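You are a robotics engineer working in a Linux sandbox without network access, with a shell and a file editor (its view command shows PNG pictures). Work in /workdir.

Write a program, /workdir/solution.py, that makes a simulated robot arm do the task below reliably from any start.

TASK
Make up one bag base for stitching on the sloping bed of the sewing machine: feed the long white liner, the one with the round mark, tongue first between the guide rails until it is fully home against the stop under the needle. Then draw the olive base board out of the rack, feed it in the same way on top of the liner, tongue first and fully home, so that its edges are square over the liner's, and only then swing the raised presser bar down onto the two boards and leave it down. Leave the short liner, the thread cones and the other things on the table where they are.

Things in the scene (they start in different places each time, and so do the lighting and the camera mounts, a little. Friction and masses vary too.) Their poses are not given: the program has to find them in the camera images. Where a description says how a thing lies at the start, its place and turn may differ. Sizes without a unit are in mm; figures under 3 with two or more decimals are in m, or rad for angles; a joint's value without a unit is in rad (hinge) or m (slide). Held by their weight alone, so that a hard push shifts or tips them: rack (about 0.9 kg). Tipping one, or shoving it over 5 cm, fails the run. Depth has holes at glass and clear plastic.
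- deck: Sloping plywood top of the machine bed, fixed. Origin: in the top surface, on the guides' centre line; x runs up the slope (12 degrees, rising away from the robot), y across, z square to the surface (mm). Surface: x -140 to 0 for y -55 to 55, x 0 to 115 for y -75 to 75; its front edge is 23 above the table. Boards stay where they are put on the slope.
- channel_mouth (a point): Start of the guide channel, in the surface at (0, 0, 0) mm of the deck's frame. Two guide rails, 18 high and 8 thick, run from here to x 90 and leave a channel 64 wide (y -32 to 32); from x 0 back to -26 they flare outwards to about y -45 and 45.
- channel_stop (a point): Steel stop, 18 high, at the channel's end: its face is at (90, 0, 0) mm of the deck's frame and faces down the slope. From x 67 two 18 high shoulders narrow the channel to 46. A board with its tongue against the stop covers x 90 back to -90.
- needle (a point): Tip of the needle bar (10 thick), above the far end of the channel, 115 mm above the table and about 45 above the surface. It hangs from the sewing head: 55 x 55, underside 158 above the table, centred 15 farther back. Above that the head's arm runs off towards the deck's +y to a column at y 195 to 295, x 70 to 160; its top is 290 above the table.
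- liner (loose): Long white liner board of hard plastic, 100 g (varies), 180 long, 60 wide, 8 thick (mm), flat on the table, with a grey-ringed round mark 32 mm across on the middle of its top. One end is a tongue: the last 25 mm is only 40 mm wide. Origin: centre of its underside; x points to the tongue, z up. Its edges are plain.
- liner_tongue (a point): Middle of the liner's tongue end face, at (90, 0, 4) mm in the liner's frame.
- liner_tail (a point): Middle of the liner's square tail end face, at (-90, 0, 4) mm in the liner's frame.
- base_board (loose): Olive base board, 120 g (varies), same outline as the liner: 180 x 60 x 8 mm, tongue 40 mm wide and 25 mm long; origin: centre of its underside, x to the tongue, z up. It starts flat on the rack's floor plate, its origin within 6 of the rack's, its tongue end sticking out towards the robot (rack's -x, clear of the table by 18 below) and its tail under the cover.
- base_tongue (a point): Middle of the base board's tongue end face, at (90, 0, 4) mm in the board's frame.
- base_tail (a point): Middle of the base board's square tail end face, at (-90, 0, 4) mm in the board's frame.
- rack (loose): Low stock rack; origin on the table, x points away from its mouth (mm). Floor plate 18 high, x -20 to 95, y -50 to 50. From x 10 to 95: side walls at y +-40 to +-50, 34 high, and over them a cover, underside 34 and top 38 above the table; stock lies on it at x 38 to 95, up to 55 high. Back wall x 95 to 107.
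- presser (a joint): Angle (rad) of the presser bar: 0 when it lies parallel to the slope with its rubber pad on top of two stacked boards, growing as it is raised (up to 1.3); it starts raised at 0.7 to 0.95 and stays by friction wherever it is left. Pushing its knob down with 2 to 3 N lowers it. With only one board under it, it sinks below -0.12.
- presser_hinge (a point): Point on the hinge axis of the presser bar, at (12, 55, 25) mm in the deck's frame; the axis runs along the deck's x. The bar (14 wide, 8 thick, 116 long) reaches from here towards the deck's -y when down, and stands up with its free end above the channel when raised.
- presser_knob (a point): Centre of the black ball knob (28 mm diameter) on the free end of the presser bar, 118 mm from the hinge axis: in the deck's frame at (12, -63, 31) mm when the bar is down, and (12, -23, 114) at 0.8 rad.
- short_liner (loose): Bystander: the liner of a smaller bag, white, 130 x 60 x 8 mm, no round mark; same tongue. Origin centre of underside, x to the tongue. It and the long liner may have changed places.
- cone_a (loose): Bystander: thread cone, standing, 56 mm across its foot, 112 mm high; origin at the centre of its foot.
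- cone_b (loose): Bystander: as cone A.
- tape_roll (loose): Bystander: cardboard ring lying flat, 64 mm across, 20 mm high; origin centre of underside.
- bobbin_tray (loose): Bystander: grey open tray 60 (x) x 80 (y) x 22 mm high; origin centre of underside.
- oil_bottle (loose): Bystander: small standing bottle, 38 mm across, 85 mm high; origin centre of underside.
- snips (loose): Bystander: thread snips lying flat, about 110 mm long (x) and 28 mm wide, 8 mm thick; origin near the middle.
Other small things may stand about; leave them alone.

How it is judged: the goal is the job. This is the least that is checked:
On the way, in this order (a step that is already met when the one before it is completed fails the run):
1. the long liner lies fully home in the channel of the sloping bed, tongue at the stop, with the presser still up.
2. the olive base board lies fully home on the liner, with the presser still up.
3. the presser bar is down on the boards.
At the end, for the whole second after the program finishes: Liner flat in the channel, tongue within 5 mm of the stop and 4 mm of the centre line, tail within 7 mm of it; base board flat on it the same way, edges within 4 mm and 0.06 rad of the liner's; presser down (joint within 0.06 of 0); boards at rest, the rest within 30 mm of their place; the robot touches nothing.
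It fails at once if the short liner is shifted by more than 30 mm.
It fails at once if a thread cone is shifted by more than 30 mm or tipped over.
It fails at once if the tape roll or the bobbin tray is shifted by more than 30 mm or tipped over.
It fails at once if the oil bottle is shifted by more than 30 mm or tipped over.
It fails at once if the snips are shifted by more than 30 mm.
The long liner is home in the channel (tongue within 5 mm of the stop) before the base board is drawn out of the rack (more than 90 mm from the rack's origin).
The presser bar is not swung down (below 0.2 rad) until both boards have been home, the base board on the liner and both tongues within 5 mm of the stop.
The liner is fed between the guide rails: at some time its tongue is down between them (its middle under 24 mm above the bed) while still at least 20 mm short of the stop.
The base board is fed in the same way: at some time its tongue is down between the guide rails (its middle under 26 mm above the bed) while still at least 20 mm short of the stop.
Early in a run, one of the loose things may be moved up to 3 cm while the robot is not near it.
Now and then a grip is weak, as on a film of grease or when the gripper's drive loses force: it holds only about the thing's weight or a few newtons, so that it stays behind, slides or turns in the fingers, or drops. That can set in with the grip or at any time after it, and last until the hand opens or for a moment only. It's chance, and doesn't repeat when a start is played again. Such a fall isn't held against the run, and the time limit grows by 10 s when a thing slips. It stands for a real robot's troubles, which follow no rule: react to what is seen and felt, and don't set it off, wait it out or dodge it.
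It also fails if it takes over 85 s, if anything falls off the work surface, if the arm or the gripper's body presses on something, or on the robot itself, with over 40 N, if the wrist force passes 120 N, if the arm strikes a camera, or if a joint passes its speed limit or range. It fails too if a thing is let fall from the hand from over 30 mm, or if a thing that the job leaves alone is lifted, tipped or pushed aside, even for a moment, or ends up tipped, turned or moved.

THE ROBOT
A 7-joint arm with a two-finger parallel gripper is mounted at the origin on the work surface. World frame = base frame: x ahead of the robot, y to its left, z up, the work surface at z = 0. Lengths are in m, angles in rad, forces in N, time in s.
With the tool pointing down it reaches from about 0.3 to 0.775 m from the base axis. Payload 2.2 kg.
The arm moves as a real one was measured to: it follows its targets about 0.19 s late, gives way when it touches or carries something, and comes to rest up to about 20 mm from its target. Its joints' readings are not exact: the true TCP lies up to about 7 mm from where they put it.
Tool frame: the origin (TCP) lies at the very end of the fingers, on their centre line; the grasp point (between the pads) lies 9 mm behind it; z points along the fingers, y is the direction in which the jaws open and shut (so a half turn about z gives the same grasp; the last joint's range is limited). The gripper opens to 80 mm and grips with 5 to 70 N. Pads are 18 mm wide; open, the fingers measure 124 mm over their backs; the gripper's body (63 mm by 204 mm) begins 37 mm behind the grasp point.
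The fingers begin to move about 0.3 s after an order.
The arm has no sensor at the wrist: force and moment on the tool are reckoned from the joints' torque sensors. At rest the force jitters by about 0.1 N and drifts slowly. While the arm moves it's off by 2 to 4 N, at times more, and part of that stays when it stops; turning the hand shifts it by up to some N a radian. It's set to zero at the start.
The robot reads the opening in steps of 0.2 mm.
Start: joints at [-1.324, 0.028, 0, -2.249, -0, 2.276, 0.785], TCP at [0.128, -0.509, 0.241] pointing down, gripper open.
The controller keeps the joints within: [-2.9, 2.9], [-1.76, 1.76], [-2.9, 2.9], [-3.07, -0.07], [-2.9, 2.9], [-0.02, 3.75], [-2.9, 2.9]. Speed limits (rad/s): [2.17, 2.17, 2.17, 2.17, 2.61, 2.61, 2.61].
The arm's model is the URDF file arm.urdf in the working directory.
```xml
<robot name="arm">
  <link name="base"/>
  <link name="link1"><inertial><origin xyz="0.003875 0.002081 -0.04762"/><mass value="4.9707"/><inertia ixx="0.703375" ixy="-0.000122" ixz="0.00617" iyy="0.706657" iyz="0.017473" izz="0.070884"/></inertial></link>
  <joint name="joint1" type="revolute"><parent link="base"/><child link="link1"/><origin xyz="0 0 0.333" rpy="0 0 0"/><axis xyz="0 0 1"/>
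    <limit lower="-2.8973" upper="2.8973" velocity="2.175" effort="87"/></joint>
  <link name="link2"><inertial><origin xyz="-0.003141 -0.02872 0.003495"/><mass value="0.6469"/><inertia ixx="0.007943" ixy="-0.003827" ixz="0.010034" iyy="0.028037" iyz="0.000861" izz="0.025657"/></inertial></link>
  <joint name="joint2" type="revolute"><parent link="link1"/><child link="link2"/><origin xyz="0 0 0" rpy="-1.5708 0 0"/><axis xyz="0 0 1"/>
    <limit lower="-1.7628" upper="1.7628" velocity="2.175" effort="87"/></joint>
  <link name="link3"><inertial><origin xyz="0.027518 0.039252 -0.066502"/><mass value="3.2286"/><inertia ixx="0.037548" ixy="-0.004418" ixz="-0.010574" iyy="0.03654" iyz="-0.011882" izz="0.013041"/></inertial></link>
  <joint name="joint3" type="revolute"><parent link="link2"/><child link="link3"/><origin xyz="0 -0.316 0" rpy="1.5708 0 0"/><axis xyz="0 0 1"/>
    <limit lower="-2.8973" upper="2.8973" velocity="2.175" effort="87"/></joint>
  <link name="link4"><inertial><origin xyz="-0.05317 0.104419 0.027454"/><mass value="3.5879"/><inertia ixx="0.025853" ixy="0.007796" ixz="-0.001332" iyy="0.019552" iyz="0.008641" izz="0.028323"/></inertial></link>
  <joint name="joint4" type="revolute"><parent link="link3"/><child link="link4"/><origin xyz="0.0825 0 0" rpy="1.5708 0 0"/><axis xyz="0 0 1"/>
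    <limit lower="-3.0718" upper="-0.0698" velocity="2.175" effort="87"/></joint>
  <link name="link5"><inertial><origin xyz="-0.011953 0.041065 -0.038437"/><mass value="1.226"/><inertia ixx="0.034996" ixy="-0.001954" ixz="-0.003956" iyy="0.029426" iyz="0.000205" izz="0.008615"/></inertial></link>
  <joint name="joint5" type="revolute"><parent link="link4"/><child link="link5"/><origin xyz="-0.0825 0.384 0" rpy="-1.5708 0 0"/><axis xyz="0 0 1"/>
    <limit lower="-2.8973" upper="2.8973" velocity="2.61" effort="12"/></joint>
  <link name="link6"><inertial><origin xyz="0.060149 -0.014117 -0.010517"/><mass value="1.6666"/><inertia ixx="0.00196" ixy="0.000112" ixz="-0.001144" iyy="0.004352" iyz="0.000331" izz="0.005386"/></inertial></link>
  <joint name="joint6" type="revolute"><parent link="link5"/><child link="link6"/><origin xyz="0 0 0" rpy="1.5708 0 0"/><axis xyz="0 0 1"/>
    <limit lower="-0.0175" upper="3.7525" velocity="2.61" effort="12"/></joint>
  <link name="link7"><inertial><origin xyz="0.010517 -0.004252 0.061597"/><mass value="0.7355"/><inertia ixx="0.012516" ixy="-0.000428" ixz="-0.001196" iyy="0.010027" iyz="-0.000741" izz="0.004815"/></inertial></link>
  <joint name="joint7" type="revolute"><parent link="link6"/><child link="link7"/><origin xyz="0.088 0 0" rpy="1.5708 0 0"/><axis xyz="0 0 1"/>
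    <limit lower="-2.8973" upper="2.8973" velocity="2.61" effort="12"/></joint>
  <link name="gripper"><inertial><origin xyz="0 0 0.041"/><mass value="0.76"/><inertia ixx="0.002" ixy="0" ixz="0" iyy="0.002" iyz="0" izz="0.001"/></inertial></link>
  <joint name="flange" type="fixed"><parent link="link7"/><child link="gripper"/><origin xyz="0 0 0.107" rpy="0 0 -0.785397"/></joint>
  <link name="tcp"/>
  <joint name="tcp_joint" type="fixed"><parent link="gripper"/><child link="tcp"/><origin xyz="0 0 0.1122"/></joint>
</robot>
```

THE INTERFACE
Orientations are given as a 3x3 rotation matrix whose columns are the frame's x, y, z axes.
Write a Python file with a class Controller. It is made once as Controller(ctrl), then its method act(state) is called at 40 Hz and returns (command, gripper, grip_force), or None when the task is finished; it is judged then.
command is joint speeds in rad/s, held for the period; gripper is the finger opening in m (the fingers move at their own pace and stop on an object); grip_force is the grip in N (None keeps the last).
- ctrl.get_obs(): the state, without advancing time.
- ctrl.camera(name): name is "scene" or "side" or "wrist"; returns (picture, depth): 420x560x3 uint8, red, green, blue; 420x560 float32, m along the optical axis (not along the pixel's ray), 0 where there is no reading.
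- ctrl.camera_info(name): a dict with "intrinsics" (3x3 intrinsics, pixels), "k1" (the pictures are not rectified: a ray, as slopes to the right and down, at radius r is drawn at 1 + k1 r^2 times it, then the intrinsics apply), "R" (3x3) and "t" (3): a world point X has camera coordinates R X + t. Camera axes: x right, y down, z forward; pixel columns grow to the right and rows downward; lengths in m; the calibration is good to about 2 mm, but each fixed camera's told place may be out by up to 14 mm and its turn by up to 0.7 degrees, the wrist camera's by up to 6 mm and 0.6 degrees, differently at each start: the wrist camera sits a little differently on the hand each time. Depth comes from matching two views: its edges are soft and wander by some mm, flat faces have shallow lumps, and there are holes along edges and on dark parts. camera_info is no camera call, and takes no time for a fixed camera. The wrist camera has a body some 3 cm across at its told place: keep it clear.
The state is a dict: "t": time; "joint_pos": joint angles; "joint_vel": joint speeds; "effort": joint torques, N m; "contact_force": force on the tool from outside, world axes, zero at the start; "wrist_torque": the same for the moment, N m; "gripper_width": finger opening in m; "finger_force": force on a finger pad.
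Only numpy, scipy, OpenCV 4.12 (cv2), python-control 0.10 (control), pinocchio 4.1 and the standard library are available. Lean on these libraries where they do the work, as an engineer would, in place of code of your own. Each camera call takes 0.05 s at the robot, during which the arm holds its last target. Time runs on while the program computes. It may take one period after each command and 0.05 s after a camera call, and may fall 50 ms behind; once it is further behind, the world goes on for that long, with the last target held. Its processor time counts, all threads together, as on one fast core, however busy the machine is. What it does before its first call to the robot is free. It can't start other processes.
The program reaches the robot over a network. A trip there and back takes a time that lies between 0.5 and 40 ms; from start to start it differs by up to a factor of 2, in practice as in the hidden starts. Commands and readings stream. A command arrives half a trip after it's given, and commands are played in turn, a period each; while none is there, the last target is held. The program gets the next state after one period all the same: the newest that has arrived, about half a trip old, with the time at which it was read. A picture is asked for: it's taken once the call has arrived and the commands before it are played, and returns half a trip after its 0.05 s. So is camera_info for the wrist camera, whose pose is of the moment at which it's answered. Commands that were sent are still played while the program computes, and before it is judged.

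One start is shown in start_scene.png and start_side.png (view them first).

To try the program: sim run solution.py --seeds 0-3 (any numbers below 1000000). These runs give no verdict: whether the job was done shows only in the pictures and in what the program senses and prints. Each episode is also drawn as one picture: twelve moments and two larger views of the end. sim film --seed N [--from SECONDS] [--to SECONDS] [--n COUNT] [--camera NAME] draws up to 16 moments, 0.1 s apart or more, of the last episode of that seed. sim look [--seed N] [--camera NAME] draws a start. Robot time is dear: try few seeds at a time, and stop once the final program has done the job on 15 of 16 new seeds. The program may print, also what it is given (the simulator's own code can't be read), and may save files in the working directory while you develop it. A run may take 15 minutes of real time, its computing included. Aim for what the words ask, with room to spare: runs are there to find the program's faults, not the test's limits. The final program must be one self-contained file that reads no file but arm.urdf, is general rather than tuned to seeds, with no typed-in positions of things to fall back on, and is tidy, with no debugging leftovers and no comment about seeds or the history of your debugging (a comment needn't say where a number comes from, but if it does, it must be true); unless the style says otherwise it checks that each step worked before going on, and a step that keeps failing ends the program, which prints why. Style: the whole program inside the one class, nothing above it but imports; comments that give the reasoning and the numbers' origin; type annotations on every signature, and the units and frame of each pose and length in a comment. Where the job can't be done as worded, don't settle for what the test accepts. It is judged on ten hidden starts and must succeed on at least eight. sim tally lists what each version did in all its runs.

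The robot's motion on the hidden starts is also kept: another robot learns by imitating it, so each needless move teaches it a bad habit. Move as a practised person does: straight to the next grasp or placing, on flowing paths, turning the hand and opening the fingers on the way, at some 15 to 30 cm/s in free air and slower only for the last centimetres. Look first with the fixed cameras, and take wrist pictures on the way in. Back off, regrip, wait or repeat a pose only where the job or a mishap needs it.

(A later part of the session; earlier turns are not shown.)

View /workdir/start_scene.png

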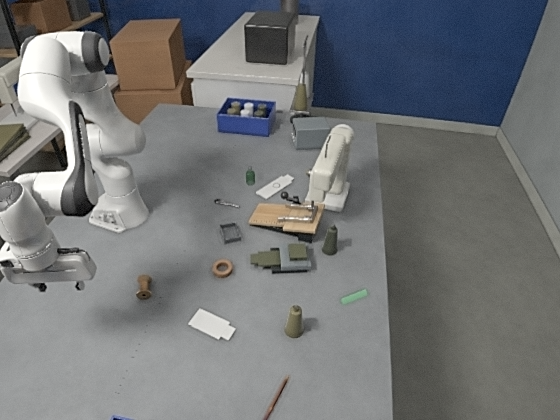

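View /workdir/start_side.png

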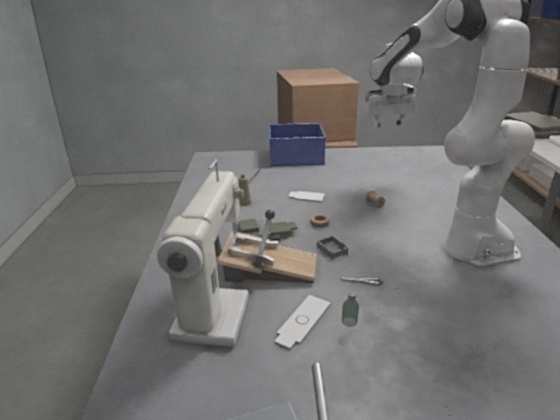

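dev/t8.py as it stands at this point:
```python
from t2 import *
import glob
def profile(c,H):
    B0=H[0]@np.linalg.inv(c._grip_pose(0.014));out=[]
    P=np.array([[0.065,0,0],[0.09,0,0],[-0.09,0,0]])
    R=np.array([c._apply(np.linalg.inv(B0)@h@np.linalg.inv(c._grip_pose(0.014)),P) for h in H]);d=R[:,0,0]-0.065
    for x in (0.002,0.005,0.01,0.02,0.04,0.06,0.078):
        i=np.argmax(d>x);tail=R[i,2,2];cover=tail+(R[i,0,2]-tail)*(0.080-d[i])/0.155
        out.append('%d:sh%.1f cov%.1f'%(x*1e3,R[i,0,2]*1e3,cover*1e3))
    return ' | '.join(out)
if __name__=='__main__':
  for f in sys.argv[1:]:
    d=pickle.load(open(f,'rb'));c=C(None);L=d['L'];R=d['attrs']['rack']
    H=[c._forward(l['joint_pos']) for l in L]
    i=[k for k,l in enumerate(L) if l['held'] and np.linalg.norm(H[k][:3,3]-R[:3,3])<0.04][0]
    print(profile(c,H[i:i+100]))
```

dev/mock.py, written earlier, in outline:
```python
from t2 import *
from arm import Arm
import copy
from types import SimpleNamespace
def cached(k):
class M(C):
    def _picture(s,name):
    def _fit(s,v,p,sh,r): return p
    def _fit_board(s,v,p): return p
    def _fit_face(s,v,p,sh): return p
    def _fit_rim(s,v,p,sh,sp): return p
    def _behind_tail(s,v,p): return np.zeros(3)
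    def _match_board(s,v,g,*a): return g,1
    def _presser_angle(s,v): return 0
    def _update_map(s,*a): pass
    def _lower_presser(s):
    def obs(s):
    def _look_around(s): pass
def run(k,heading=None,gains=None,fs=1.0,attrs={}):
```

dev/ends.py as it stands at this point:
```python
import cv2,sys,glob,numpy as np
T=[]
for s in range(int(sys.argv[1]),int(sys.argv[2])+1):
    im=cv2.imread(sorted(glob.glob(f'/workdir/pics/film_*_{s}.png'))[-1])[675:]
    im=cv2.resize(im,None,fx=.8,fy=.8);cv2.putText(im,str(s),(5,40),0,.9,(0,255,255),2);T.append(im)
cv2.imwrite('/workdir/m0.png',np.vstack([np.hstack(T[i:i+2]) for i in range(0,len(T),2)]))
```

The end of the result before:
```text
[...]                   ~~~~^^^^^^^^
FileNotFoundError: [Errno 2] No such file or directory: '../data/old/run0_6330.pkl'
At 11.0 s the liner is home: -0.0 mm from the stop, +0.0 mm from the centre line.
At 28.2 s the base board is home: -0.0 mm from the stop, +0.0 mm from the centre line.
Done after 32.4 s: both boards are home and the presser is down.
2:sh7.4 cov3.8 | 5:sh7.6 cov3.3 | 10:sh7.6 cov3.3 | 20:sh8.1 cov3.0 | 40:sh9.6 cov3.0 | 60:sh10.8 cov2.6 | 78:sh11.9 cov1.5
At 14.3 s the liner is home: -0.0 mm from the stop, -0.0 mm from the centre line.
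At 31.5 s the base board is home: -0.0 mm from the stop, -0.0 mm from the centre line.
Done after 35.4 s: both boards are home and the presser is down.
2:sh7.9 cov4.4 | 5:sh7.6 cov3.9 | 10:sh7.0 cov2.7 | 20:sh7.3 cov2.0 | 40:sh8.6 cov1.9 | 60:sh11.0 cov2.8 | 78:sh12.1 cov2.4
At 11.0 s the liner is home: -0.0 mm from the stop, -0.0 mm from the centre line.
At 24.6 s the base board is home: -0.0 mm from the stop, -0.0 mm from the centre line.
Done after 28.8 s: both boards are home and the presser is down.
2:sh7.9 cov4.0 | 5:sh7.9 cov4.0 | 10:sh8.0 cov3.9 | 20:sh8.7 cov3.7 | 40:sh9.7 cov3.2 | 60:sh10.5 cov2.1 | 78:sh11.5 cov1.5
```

```bash
cd /workdir; python3 dev/t8.py /workdir/data/old/run0_6330.pkl /workdir/data/old/run1_6329.pkl; cd dev; OMP_NUM_THREADS=1 python3 - <<'E'
# how far out the survey can be is now handled; check the longer draw on the stand-in arm for joint margins too
import sys;sys.path.insert(0,'/workdir/dev')
from mock import *
c,L=run(0);m=c.model;Q=L[:,1:8];print(np.minimum(Q-m.lowerPositionLimit,m.upperPositionLimit-Q).min(0).round(2))
E
awk 'length>110{print FILENAME": "FNR": "length}' ../solution.py
```

```text
2:sh1.9 cov0.7 | 5:sh3.8 cov1.9 | 10:sh4.2 cov1.5 | 20:sh5.1 cov1.1 | 40:sh7.9 cov1.9 | 60:sh8.9 cov1.4 | 78:sh10.4 cov1.0
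2:sh3.6 cov1.9 | 5:sh4.1 cov1.9 | 10:sh4.2 cov1.6 | 20:sh4.8 cov0.9 | 40:sh7.2 cov1.5 | 60:sh8.6 cov1.1 | 78:sh10.2 cov0.7
At 10.6 s the liner is home: 0.0 mm from the stop, +0.0 mm from the centre line.
At 23.9 s the base board is home: 0.0 mm from the stop, +0.0 mm from the centre line.
Done after 27.9 s: both boards are home and the presser is down.
[1.57 0.98 2.69 0.26 2.68 0.56 0.66]
```

```bash
cd /workdir && sim run solution.py --seeds 109,115; sim tally | tail -1
```

```text
seed 109: ran (31.32 s, 0.42 s of it while the program computed)
  peaks (forces smoothed over 0.04 s; joint_speed as a share of its limit): {'wrist_N': 12.42, 'joint_speed': 0.7}
  printed:
    At 11.8 s the liner is home: 0.6 mm from the stop, -1.7 mm from the centre line.
    At 26.0 s the base board is home: -0.3 mm from the stop, -1.5 mm from the centre line.
    Done after 29.9 s: both boards are home and the presser is down.
seed 115: ran (29.95 s, 0.42 s of it while the program computed)
  peaks (forces smoothed over 0.04 s; joint_speed as a share of its limit): {'wrist_N': 13.38, 'joint_speed': 0.77}
  printed:
    At 10.7 s the liner is home: 1.0 mm from the stop, -0.9 mm from the centre line.
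    At 24.5 s the base board is home: 0.7 mm from the stop, -1.4 mm from the centre line.
    Done after 28.6 s: both boards are home and the presser is down.
seed 109 drawn, picture: /workdir/pics/film_46_109.png
seed 115 drawn, picture: /workdir/pics/film_46_115.png
2 run
version 11, solution.py as it stands: 2 runs, on seeds 109,115; peak wrist force 13 N, highest fall 0 mm, largest shift of a thing to be left alone 0 mm
```

```bash
cd /workdir && sim run solution.py --seeds 200-207 | grep -v drawn; sim tally | tail -1; python3 dev/ends.py 200 207
```

View /workdir/m0.png

```text
seed 200: ran (41.08 s, 0.51 s of it while the program computed)
  peaks (forces smoothed over 0.04 s; joint_speed as a share of its limit): {'wrist_N': 12.92, 'joint_speed': 0.86}
  printed:
    At 11.2 s the liner is home: 0.9 mm from the stop, +0.5 mm from the centre line.
    At 16.4 s the base board slid out of the fingers.
    At 24.2 s the base board turned in the fingers.
    At 35.8 s the base board is home: 0.2 mm from the stop, +0.9 mm from the centre line.
    Done after 39.7 s: both boards are home and the presser is down.
seed 201: ran (29.07 s, 0.43 s of it while the program computed)
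  peaks (forces smoothed over 0.04 s; joint_speed as a share of its limit): {'wrist_N': 11.51, 'joint_speed': 0.74}
  printed:
    At 9.7 s the liner is home: 1.3 mm from the stop, +1.8 mm from the centre line.
    At 23.6 s the base board is home: -0.1 mm from the stop, +1.0 mm from the centre line.
    Done after 27.7 s: both boards are home and the presser is down.
seed 202: ran (31.52 s, 0.47 s of it while the program computed)
  peaks (forces smoothed over 0.04 s; joint_speed as a share of its limit): {'wrist_N': 11.97, 'joint_speed': 0.62}
  printed:
    At 12.2 s the liner is home: 0.4 mm from the stop, +1.0 mm from the centre line.
    At 26.3 s the base board is home: 0.3 mm from the stop, +1.2 mm from the centre line.
    Done after 30.1 s: both boards are home and the presser is down.
seed 203: ran (31.66 s, 0.47 s of it while the program computed)
  peaks (forces smoothed over 0.04 s; joint_speed as a share of its limit): {'wrist_N': 13.04, 'joint_speed': 0.74}
  printed:
    At 11.0 s the liner is home: 0.1 mm from the stop, -1.6 mm from the centre line.
    At 26.4 s the base board is home: -0.2 mm from the stop, -0.8 mm from the centre line.
    Done after 30.3 s: both boards are home and the presser is down.
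seed 204: ran (36.48 s, 0.46 s of it while the program computed)
  peaks (forces smoothed over 0.04 s; joint_speed as a share of its limit): {'wrist_N': 13.26, 'joint_speed': 0.86}
  printed:
    At 11.5 s the liner is home: 1.4 mm from the stop, -2.0 mm from the centre line.
    At 31.0 s the base board is home: 2.0 mm from the stop, -2.5 mm from the centre line.
    Done after 35.1 s: both boards are home and the presser is down.
seed 205: ran (30.57 s, 0.78 s of it while the program computed)
  peaks (forces smoothed over 0.04 s; joint_speed as a share of its limit): {'wrist_N': 12.31, 'joint_speed': 0.76}
  printed:
    At 11.4 s the liner is home: 1.2 mm from the stop, -0.7 mm from the centre line.
    At 25.3 s the base board is home: 0.4 mm from the stop, -1.1 mm from the centre line.
    Done after 29.2 s: both boards are home and the presser is down.
seed 206: ran (33.0 s, 0.42 s of it while the program computed)
  peaks (forces smoothed over 0.04 s; joint_speed as a share of its limit): {'wrist_N': 11.5, 'joint_speed': 0.71}
  printed:
    At 14.0 s the liner is home: 0.8 mm from the stop, +1.1 mm from the centre line.
    At 27.5 s the base board is home: 0.8 mm from the stop, +1.7 mm from the centre line.
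    Done after 31.6 s: both boards are home and the presser is down.
seed 207: ran (34.61 s, 0.34 s of it while the program computed)
  peaks (forces smoothed over 0.04 s; joint_speed as a share of its limit): {'wrist_N': 13.93, 'joint_speed': 0.86}
  printed:
    At 14.8 s the liner is home: 0.2 mm from the stop, -0.0 mm from the centre line.
    At 29.3 s the base board is home: 0.2 mm from the stop, -0.1 mm from the centre line.
    Done after 33.2 s: both boards are home and the presser is down.
8 run
version 11, solution.py as it stands: 10 runs, on seeds 109,115,200-207; peak wrist force 14 N, highest fall 0 mm, largest shift of a thing to be left alone 0 mm
```

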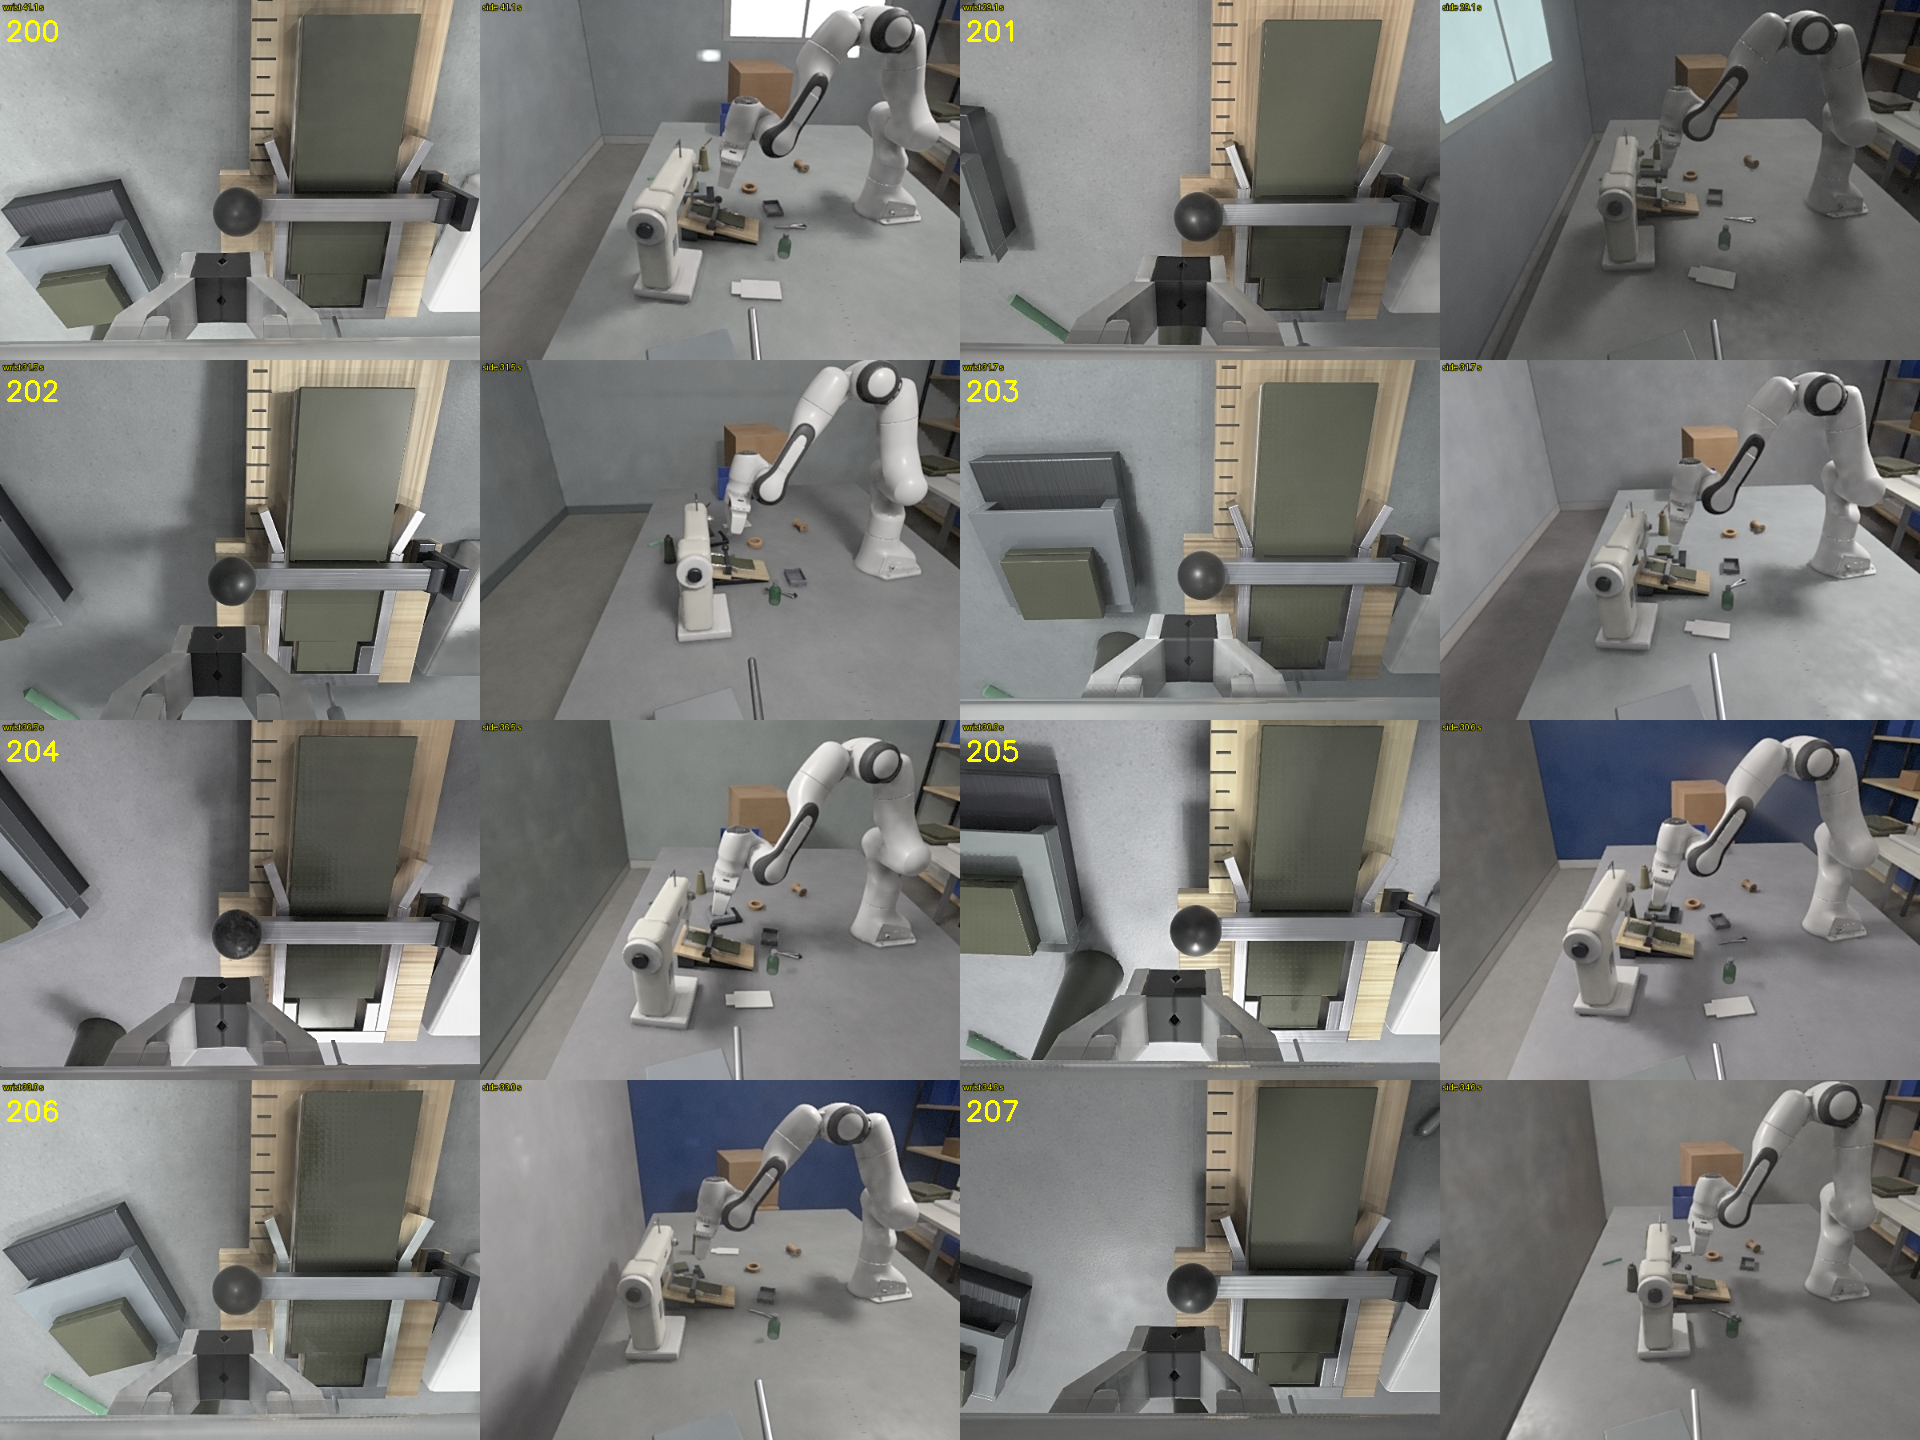

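```bash
cd /workdir && sim run solution.py --seeds 208-215 | grep -v drawn; sim tally; python3 dev/ends.py 208 215
```

View /workdir/m0.png

```text
seed 208: ran (31.15 s, 0.35 s of it while the program computed)
  peaks (forces smoothed over 0.04 s; joint_speed as a share of its limit): {'wrist_N': 13.04, 'joint_speed': 0.64}
  printed:
    At 11.7 s the liner is home: 0.3 mm from the stop, -1.6 mm from the centre line.
    At 25.5 s the base board is home: 0.0 mm from the stop, -1.5 mm from the centre line.
    Done after 29.8 s: both boards are home and the presser is down.
seed 209: ran (35.68 s, 0.64 s of it while the program computed)
  peaks (forces smoothed over 0.04 s; joint_speed as a share of its limit): {'wrist_N': 14.49, 'joint_speed': 0.62}
  printed:
    At 11.1 s the liner is home: 1.5 mm from the stop, -0.5 mm from the centre line.
    At 24.8 s the base board is not where it should be.
    At 30.2 s the base board is home: 0.7 mm from the stop, -1.1 mm from the centre line.
    Done after 34.3 s: both boards are home and the presser is down.
seed 210: ran (30.66 s, 0.55 s of it while the program computed)
  peaks (forces smoothed over 0.04 s; joint_speed as a share of its limit): {'wrist_N': 12.92, 'joint_speed': 0.84}
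  printed:
    At 11.4 s the liner is home: 0.1 mm from the stop, -1.4 mm from the centre line.
    At 25.4 s the base board is home: 0.3 mm from the stop, -1.1 mm from the centre line.
    Done after 29.3 s: both boards are home and the presser is down.
seed 211: ran (35.04 s, 0.51 s of it while the program computed)
  peaks (forces smoothed over 0.04 s; joint_speed as a share of its limit): {'wrist_N': 12.59, 'joint_speed': 0.84}
  printed:
    At 12.3 s the liner is home: 1.1 mm from the stop, -1.4 mm from the centre line.
    At 20.8 s the base board turned in the fingers.
    At 29.5 s the base board is home: 1.6 mm from the stop, -2.2 mm from the centre line.
    Done after 33.7 s: both boards are home and the presser is down.
seed 212: ran (31.65 s, 0.34 s of it while the program computed)
  peaks (forces smoothed over 0.04 s; joint_speed as a share of its limit): {'wrist_N': 12.12, 'joint_speed': 0.85}
  printed:
    At 12.5 s the liner is home: 0.2 mm from the stop, -0.4 mm from the centre line.
    At 26.3 s the base board is home: 0.3 mm from the stop, +0.4 mm from the centre line.
    Done after 30.3 s: both boards are home and the presser is down.
seed 213: ran (31.09 s, 0.53 s of it while the program computed)
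  peaks (forces smoothed over 0.04 s; joint_speed as a share of its limit): {'wrist_N': 11.97, 'joint_speed': 0.7}
  printed:
    At 11.9 s the liner is home: 0.4 mm from the stop, -1.6 mm from the centre line.
    At 25.7 s the base board is home: 0.3 mm from the stop, -1.1 mm from the centre line.
    Done after 29.7 s: both boards are home and the presser is down.
seed 214: ran (32.17 s, 0.53 s of it while the program computed)
  peaks (forces smoothed over 0.04 s; joint_speed as a share of its limit): {'wrist_N': 11.67, 'joint_speed': 0.77}
  printed:
    At 11.9 s the liner is home: 0.2 mm from the stop, -1.0 mm from the centre line.
    At 26.8 s the base board is home: 0.4 mm from the stop, -1.6 mm from the centre line.
    Done after 30.8 s: both boards are home and the presser is down.
seed 215: ran (36.79 s, 0.73 s of it while the program computed)
  peaks (forces smoothed over 0.04 s; joint_speed as a share of its limit): {'wrist_N': 11.85, 'joint_speed': 0.87}
  printed:
    At 12.3 s the liner is home: 1.0 mm from the stop, -1.0 mm from the centre line.
    At 17.7 s the base board slid out of the fingers.
    At 31.4 s the base board is home: 0.6 mm from the stop, -0.3 mm from the centre line.
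    Done after 35.4 s: both boards are home and the presser is down.
8 run
version 1, dev/dump.py: 12 runs, on seeds 0-11; peak wrist force 0 N, highest fall 0 mm, largest shift of a thing to be left alone 0 mm
version 2, dev/explore.py: 1 runs, on seeds 0; peak wrist force 1 N, highest fall 0 mm, largest shift of a thing to be left alone 0 mm
version 3, dev/traced.py: 1 runs, on seeds 0; peak wrist force 15 N, highest fall 0 mm, largest shift of a thing to be left alone 0 mm
version 4, dev/traced.py: 4 runs, on seeds 1-4; peak wrist force 14 N, highest fall 0 mm, largest shift of a thing to be left alone 14 mm
version 5, dev/traced.py: 5 runs, on seeds 5-9; peak wrist force 13 N, highest fall 0 mm, largest shift of a thing to be left alone 0 mm
version 6, dev/traced.py: 2 runs, on seeds 3,11; peak wrist force 14 N, highest fall 7 mm, largest shift of a thing to be left alone 0 mm
version 7, dev/slip.py: 1 runs, on seeds 10; peak wrist force 21 N, highest fall 0 mm, largest shift of a thing to be left alone 0 mm
version 8, dev/slip.py: 1 runs, on seeds 5; peak wrist force 12 N, highest fall 45 mm, largest shift of a thing to be left alone 2 mm
version 9, solution.py: 16 runs, on seeds 100-115; peak wrist force 28 N, highest fall 8 mm, largest shift of a thing to be left alone 6 mm
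version 10, dev/traced.py: 1 runs, on seeds 109; peak wrist force 27 N, highest fall 0 mm, largest shift of a thing to be left alone 0 mm
version 11, solution.py as it stands: 18 runs, on seeds 109,115,200-215; peak wrist force 14 N, highest fall 0 mm, largest shift of a thing to be left alone 0 mm
```

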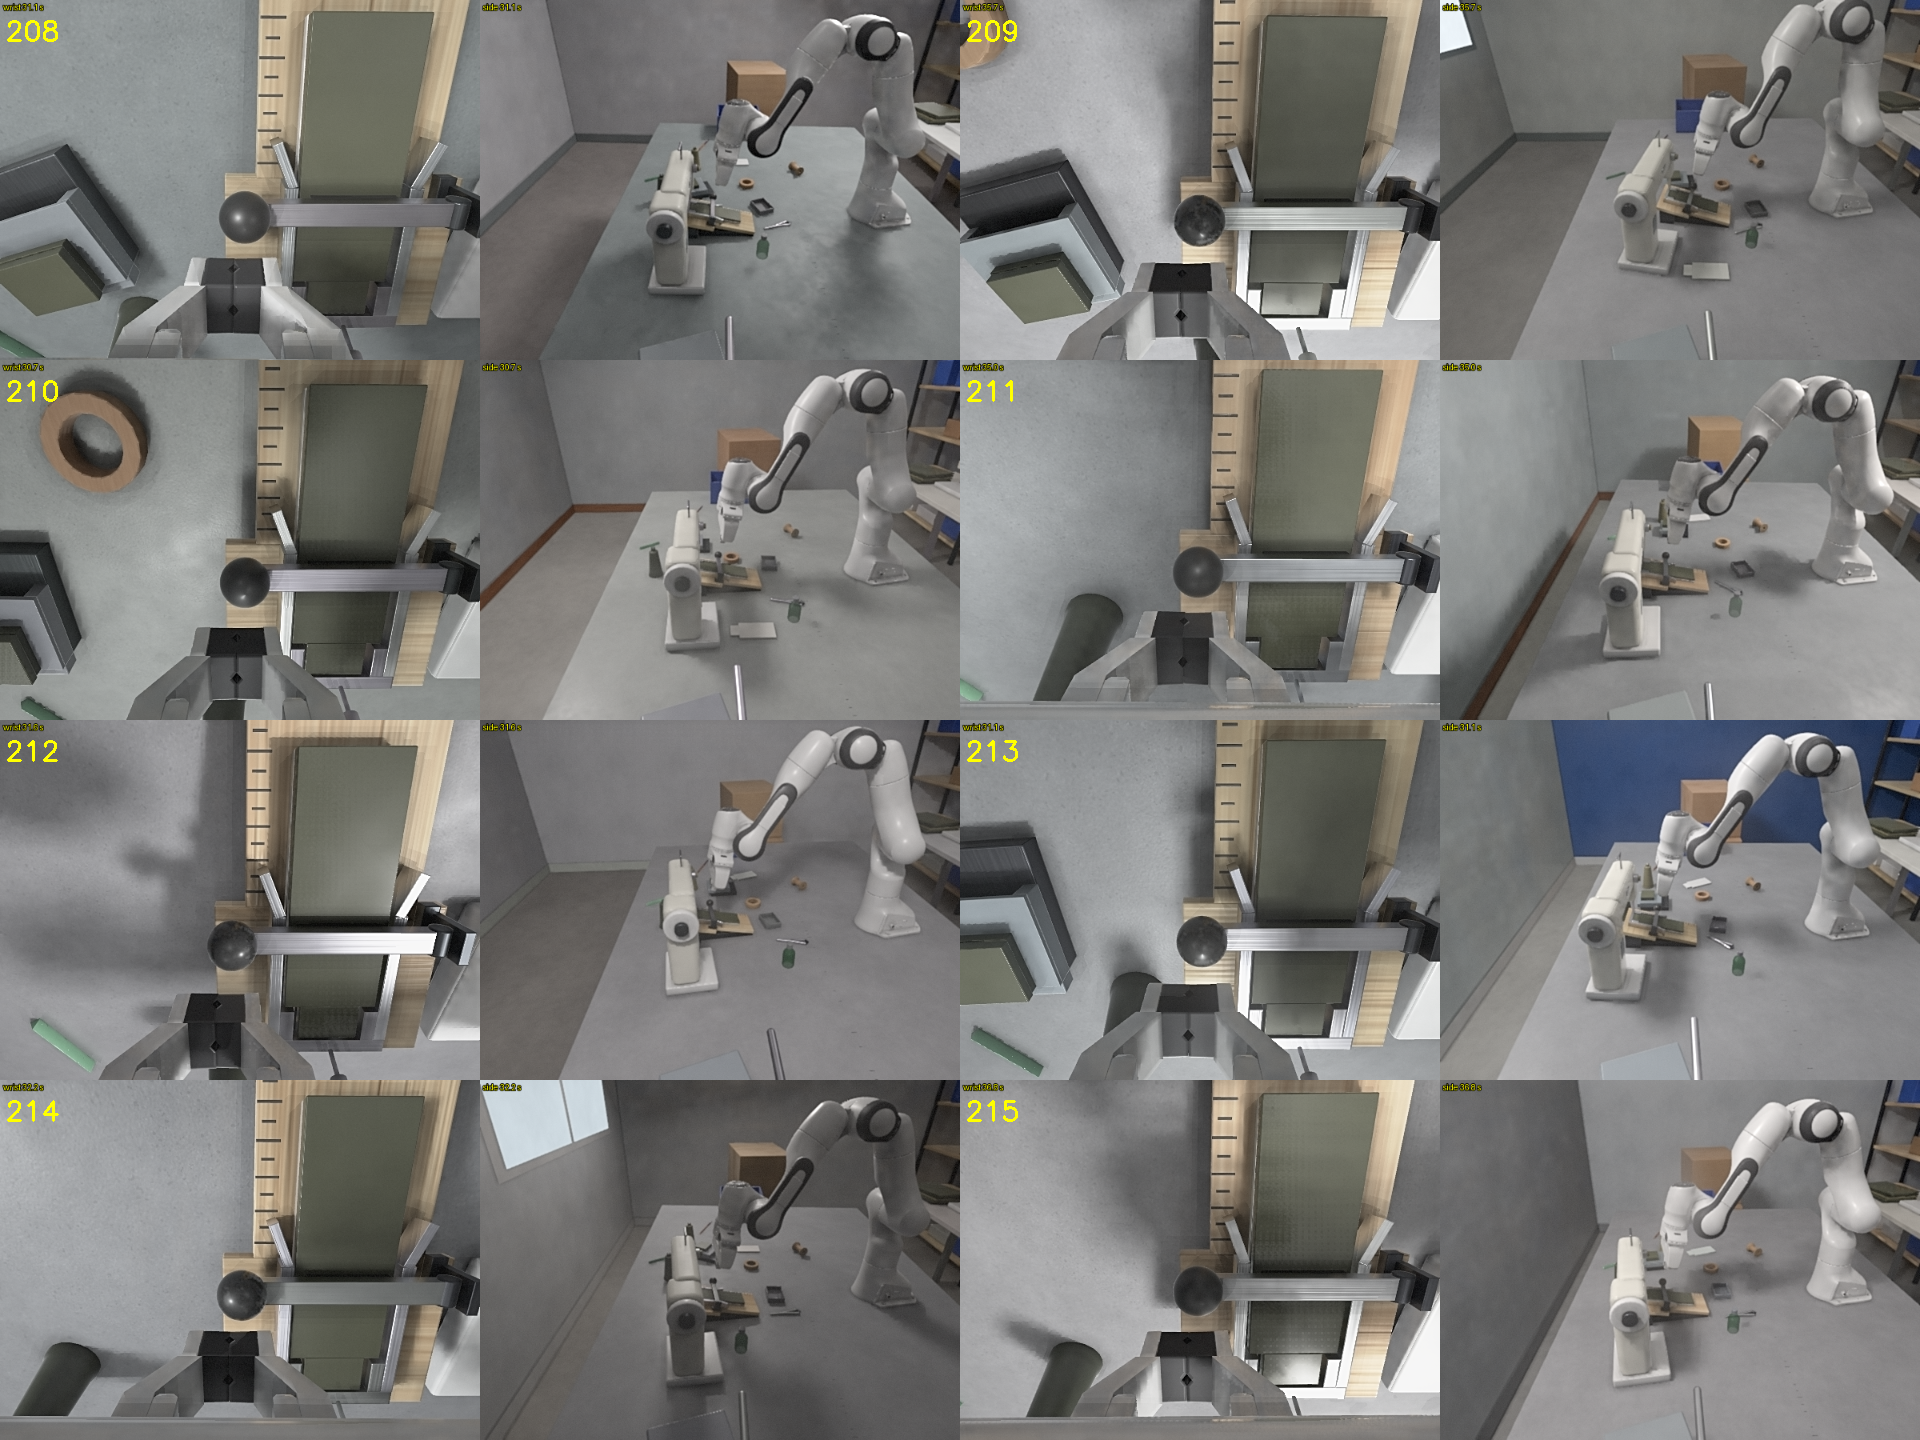

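```bash
cd /workdir && (sim film --seed 209 --from 22.6 --to 25.0 --n 8 --camera wrist; sim film --seed 211 --from 19.6 --to 21.7 --n 8 --camera wrist) > dev/f3.txt; python3 -c "
import cv2,numpy as np
cv2.imwrite('m0.png',np.vstack([cv2.imread(l.split()[-1]) for l in open('dev/f3.txt')]))"; grep -n -i 'seed\|debug\|open(' solution.py; wc -l solution.py; sim tally | tail -1
```

View /workdir/m0.png

```text
1285 solution.py
version 11, solution.py as it stands: 18 runs, on seeds 109,115,200-215; peak wrist force 14 N, highest fall 0 mm, largest shift of a thing to be left alone 0 mm
```

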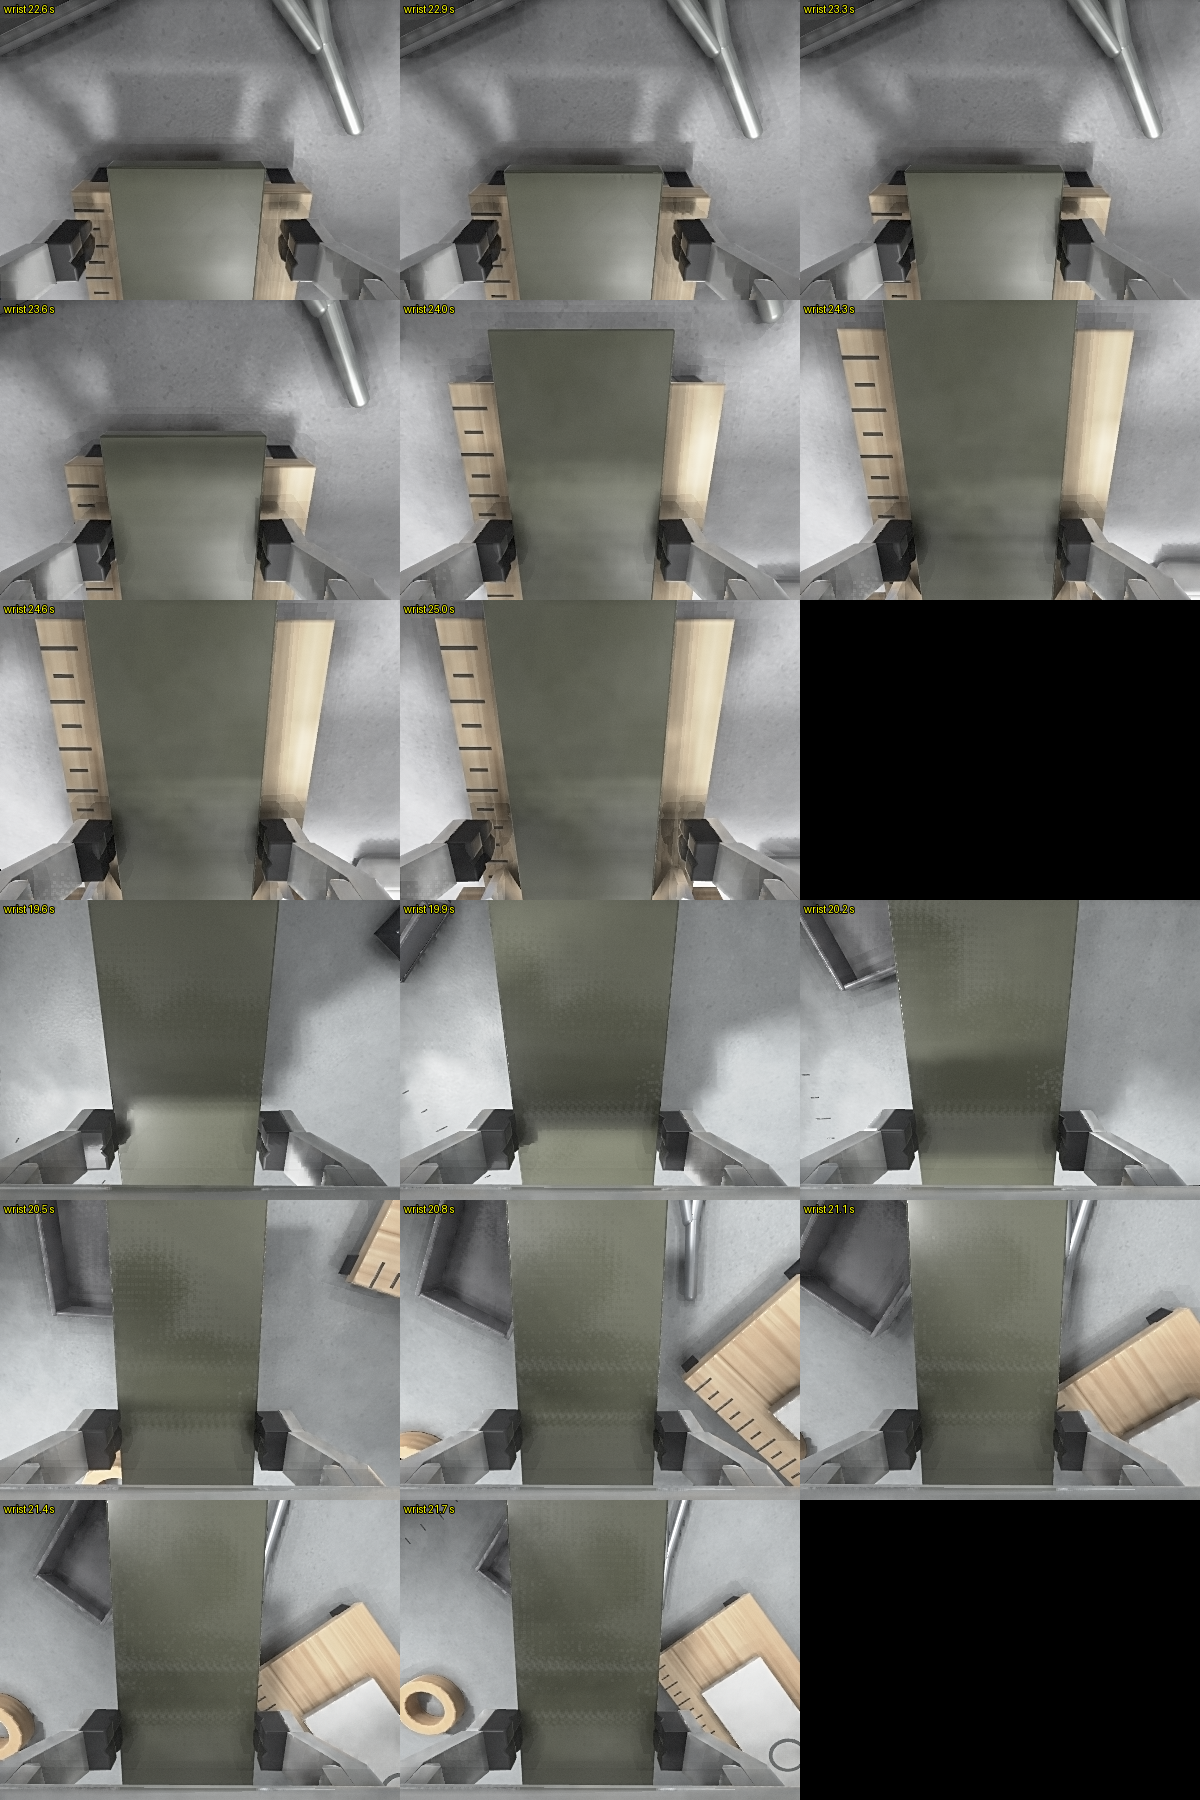

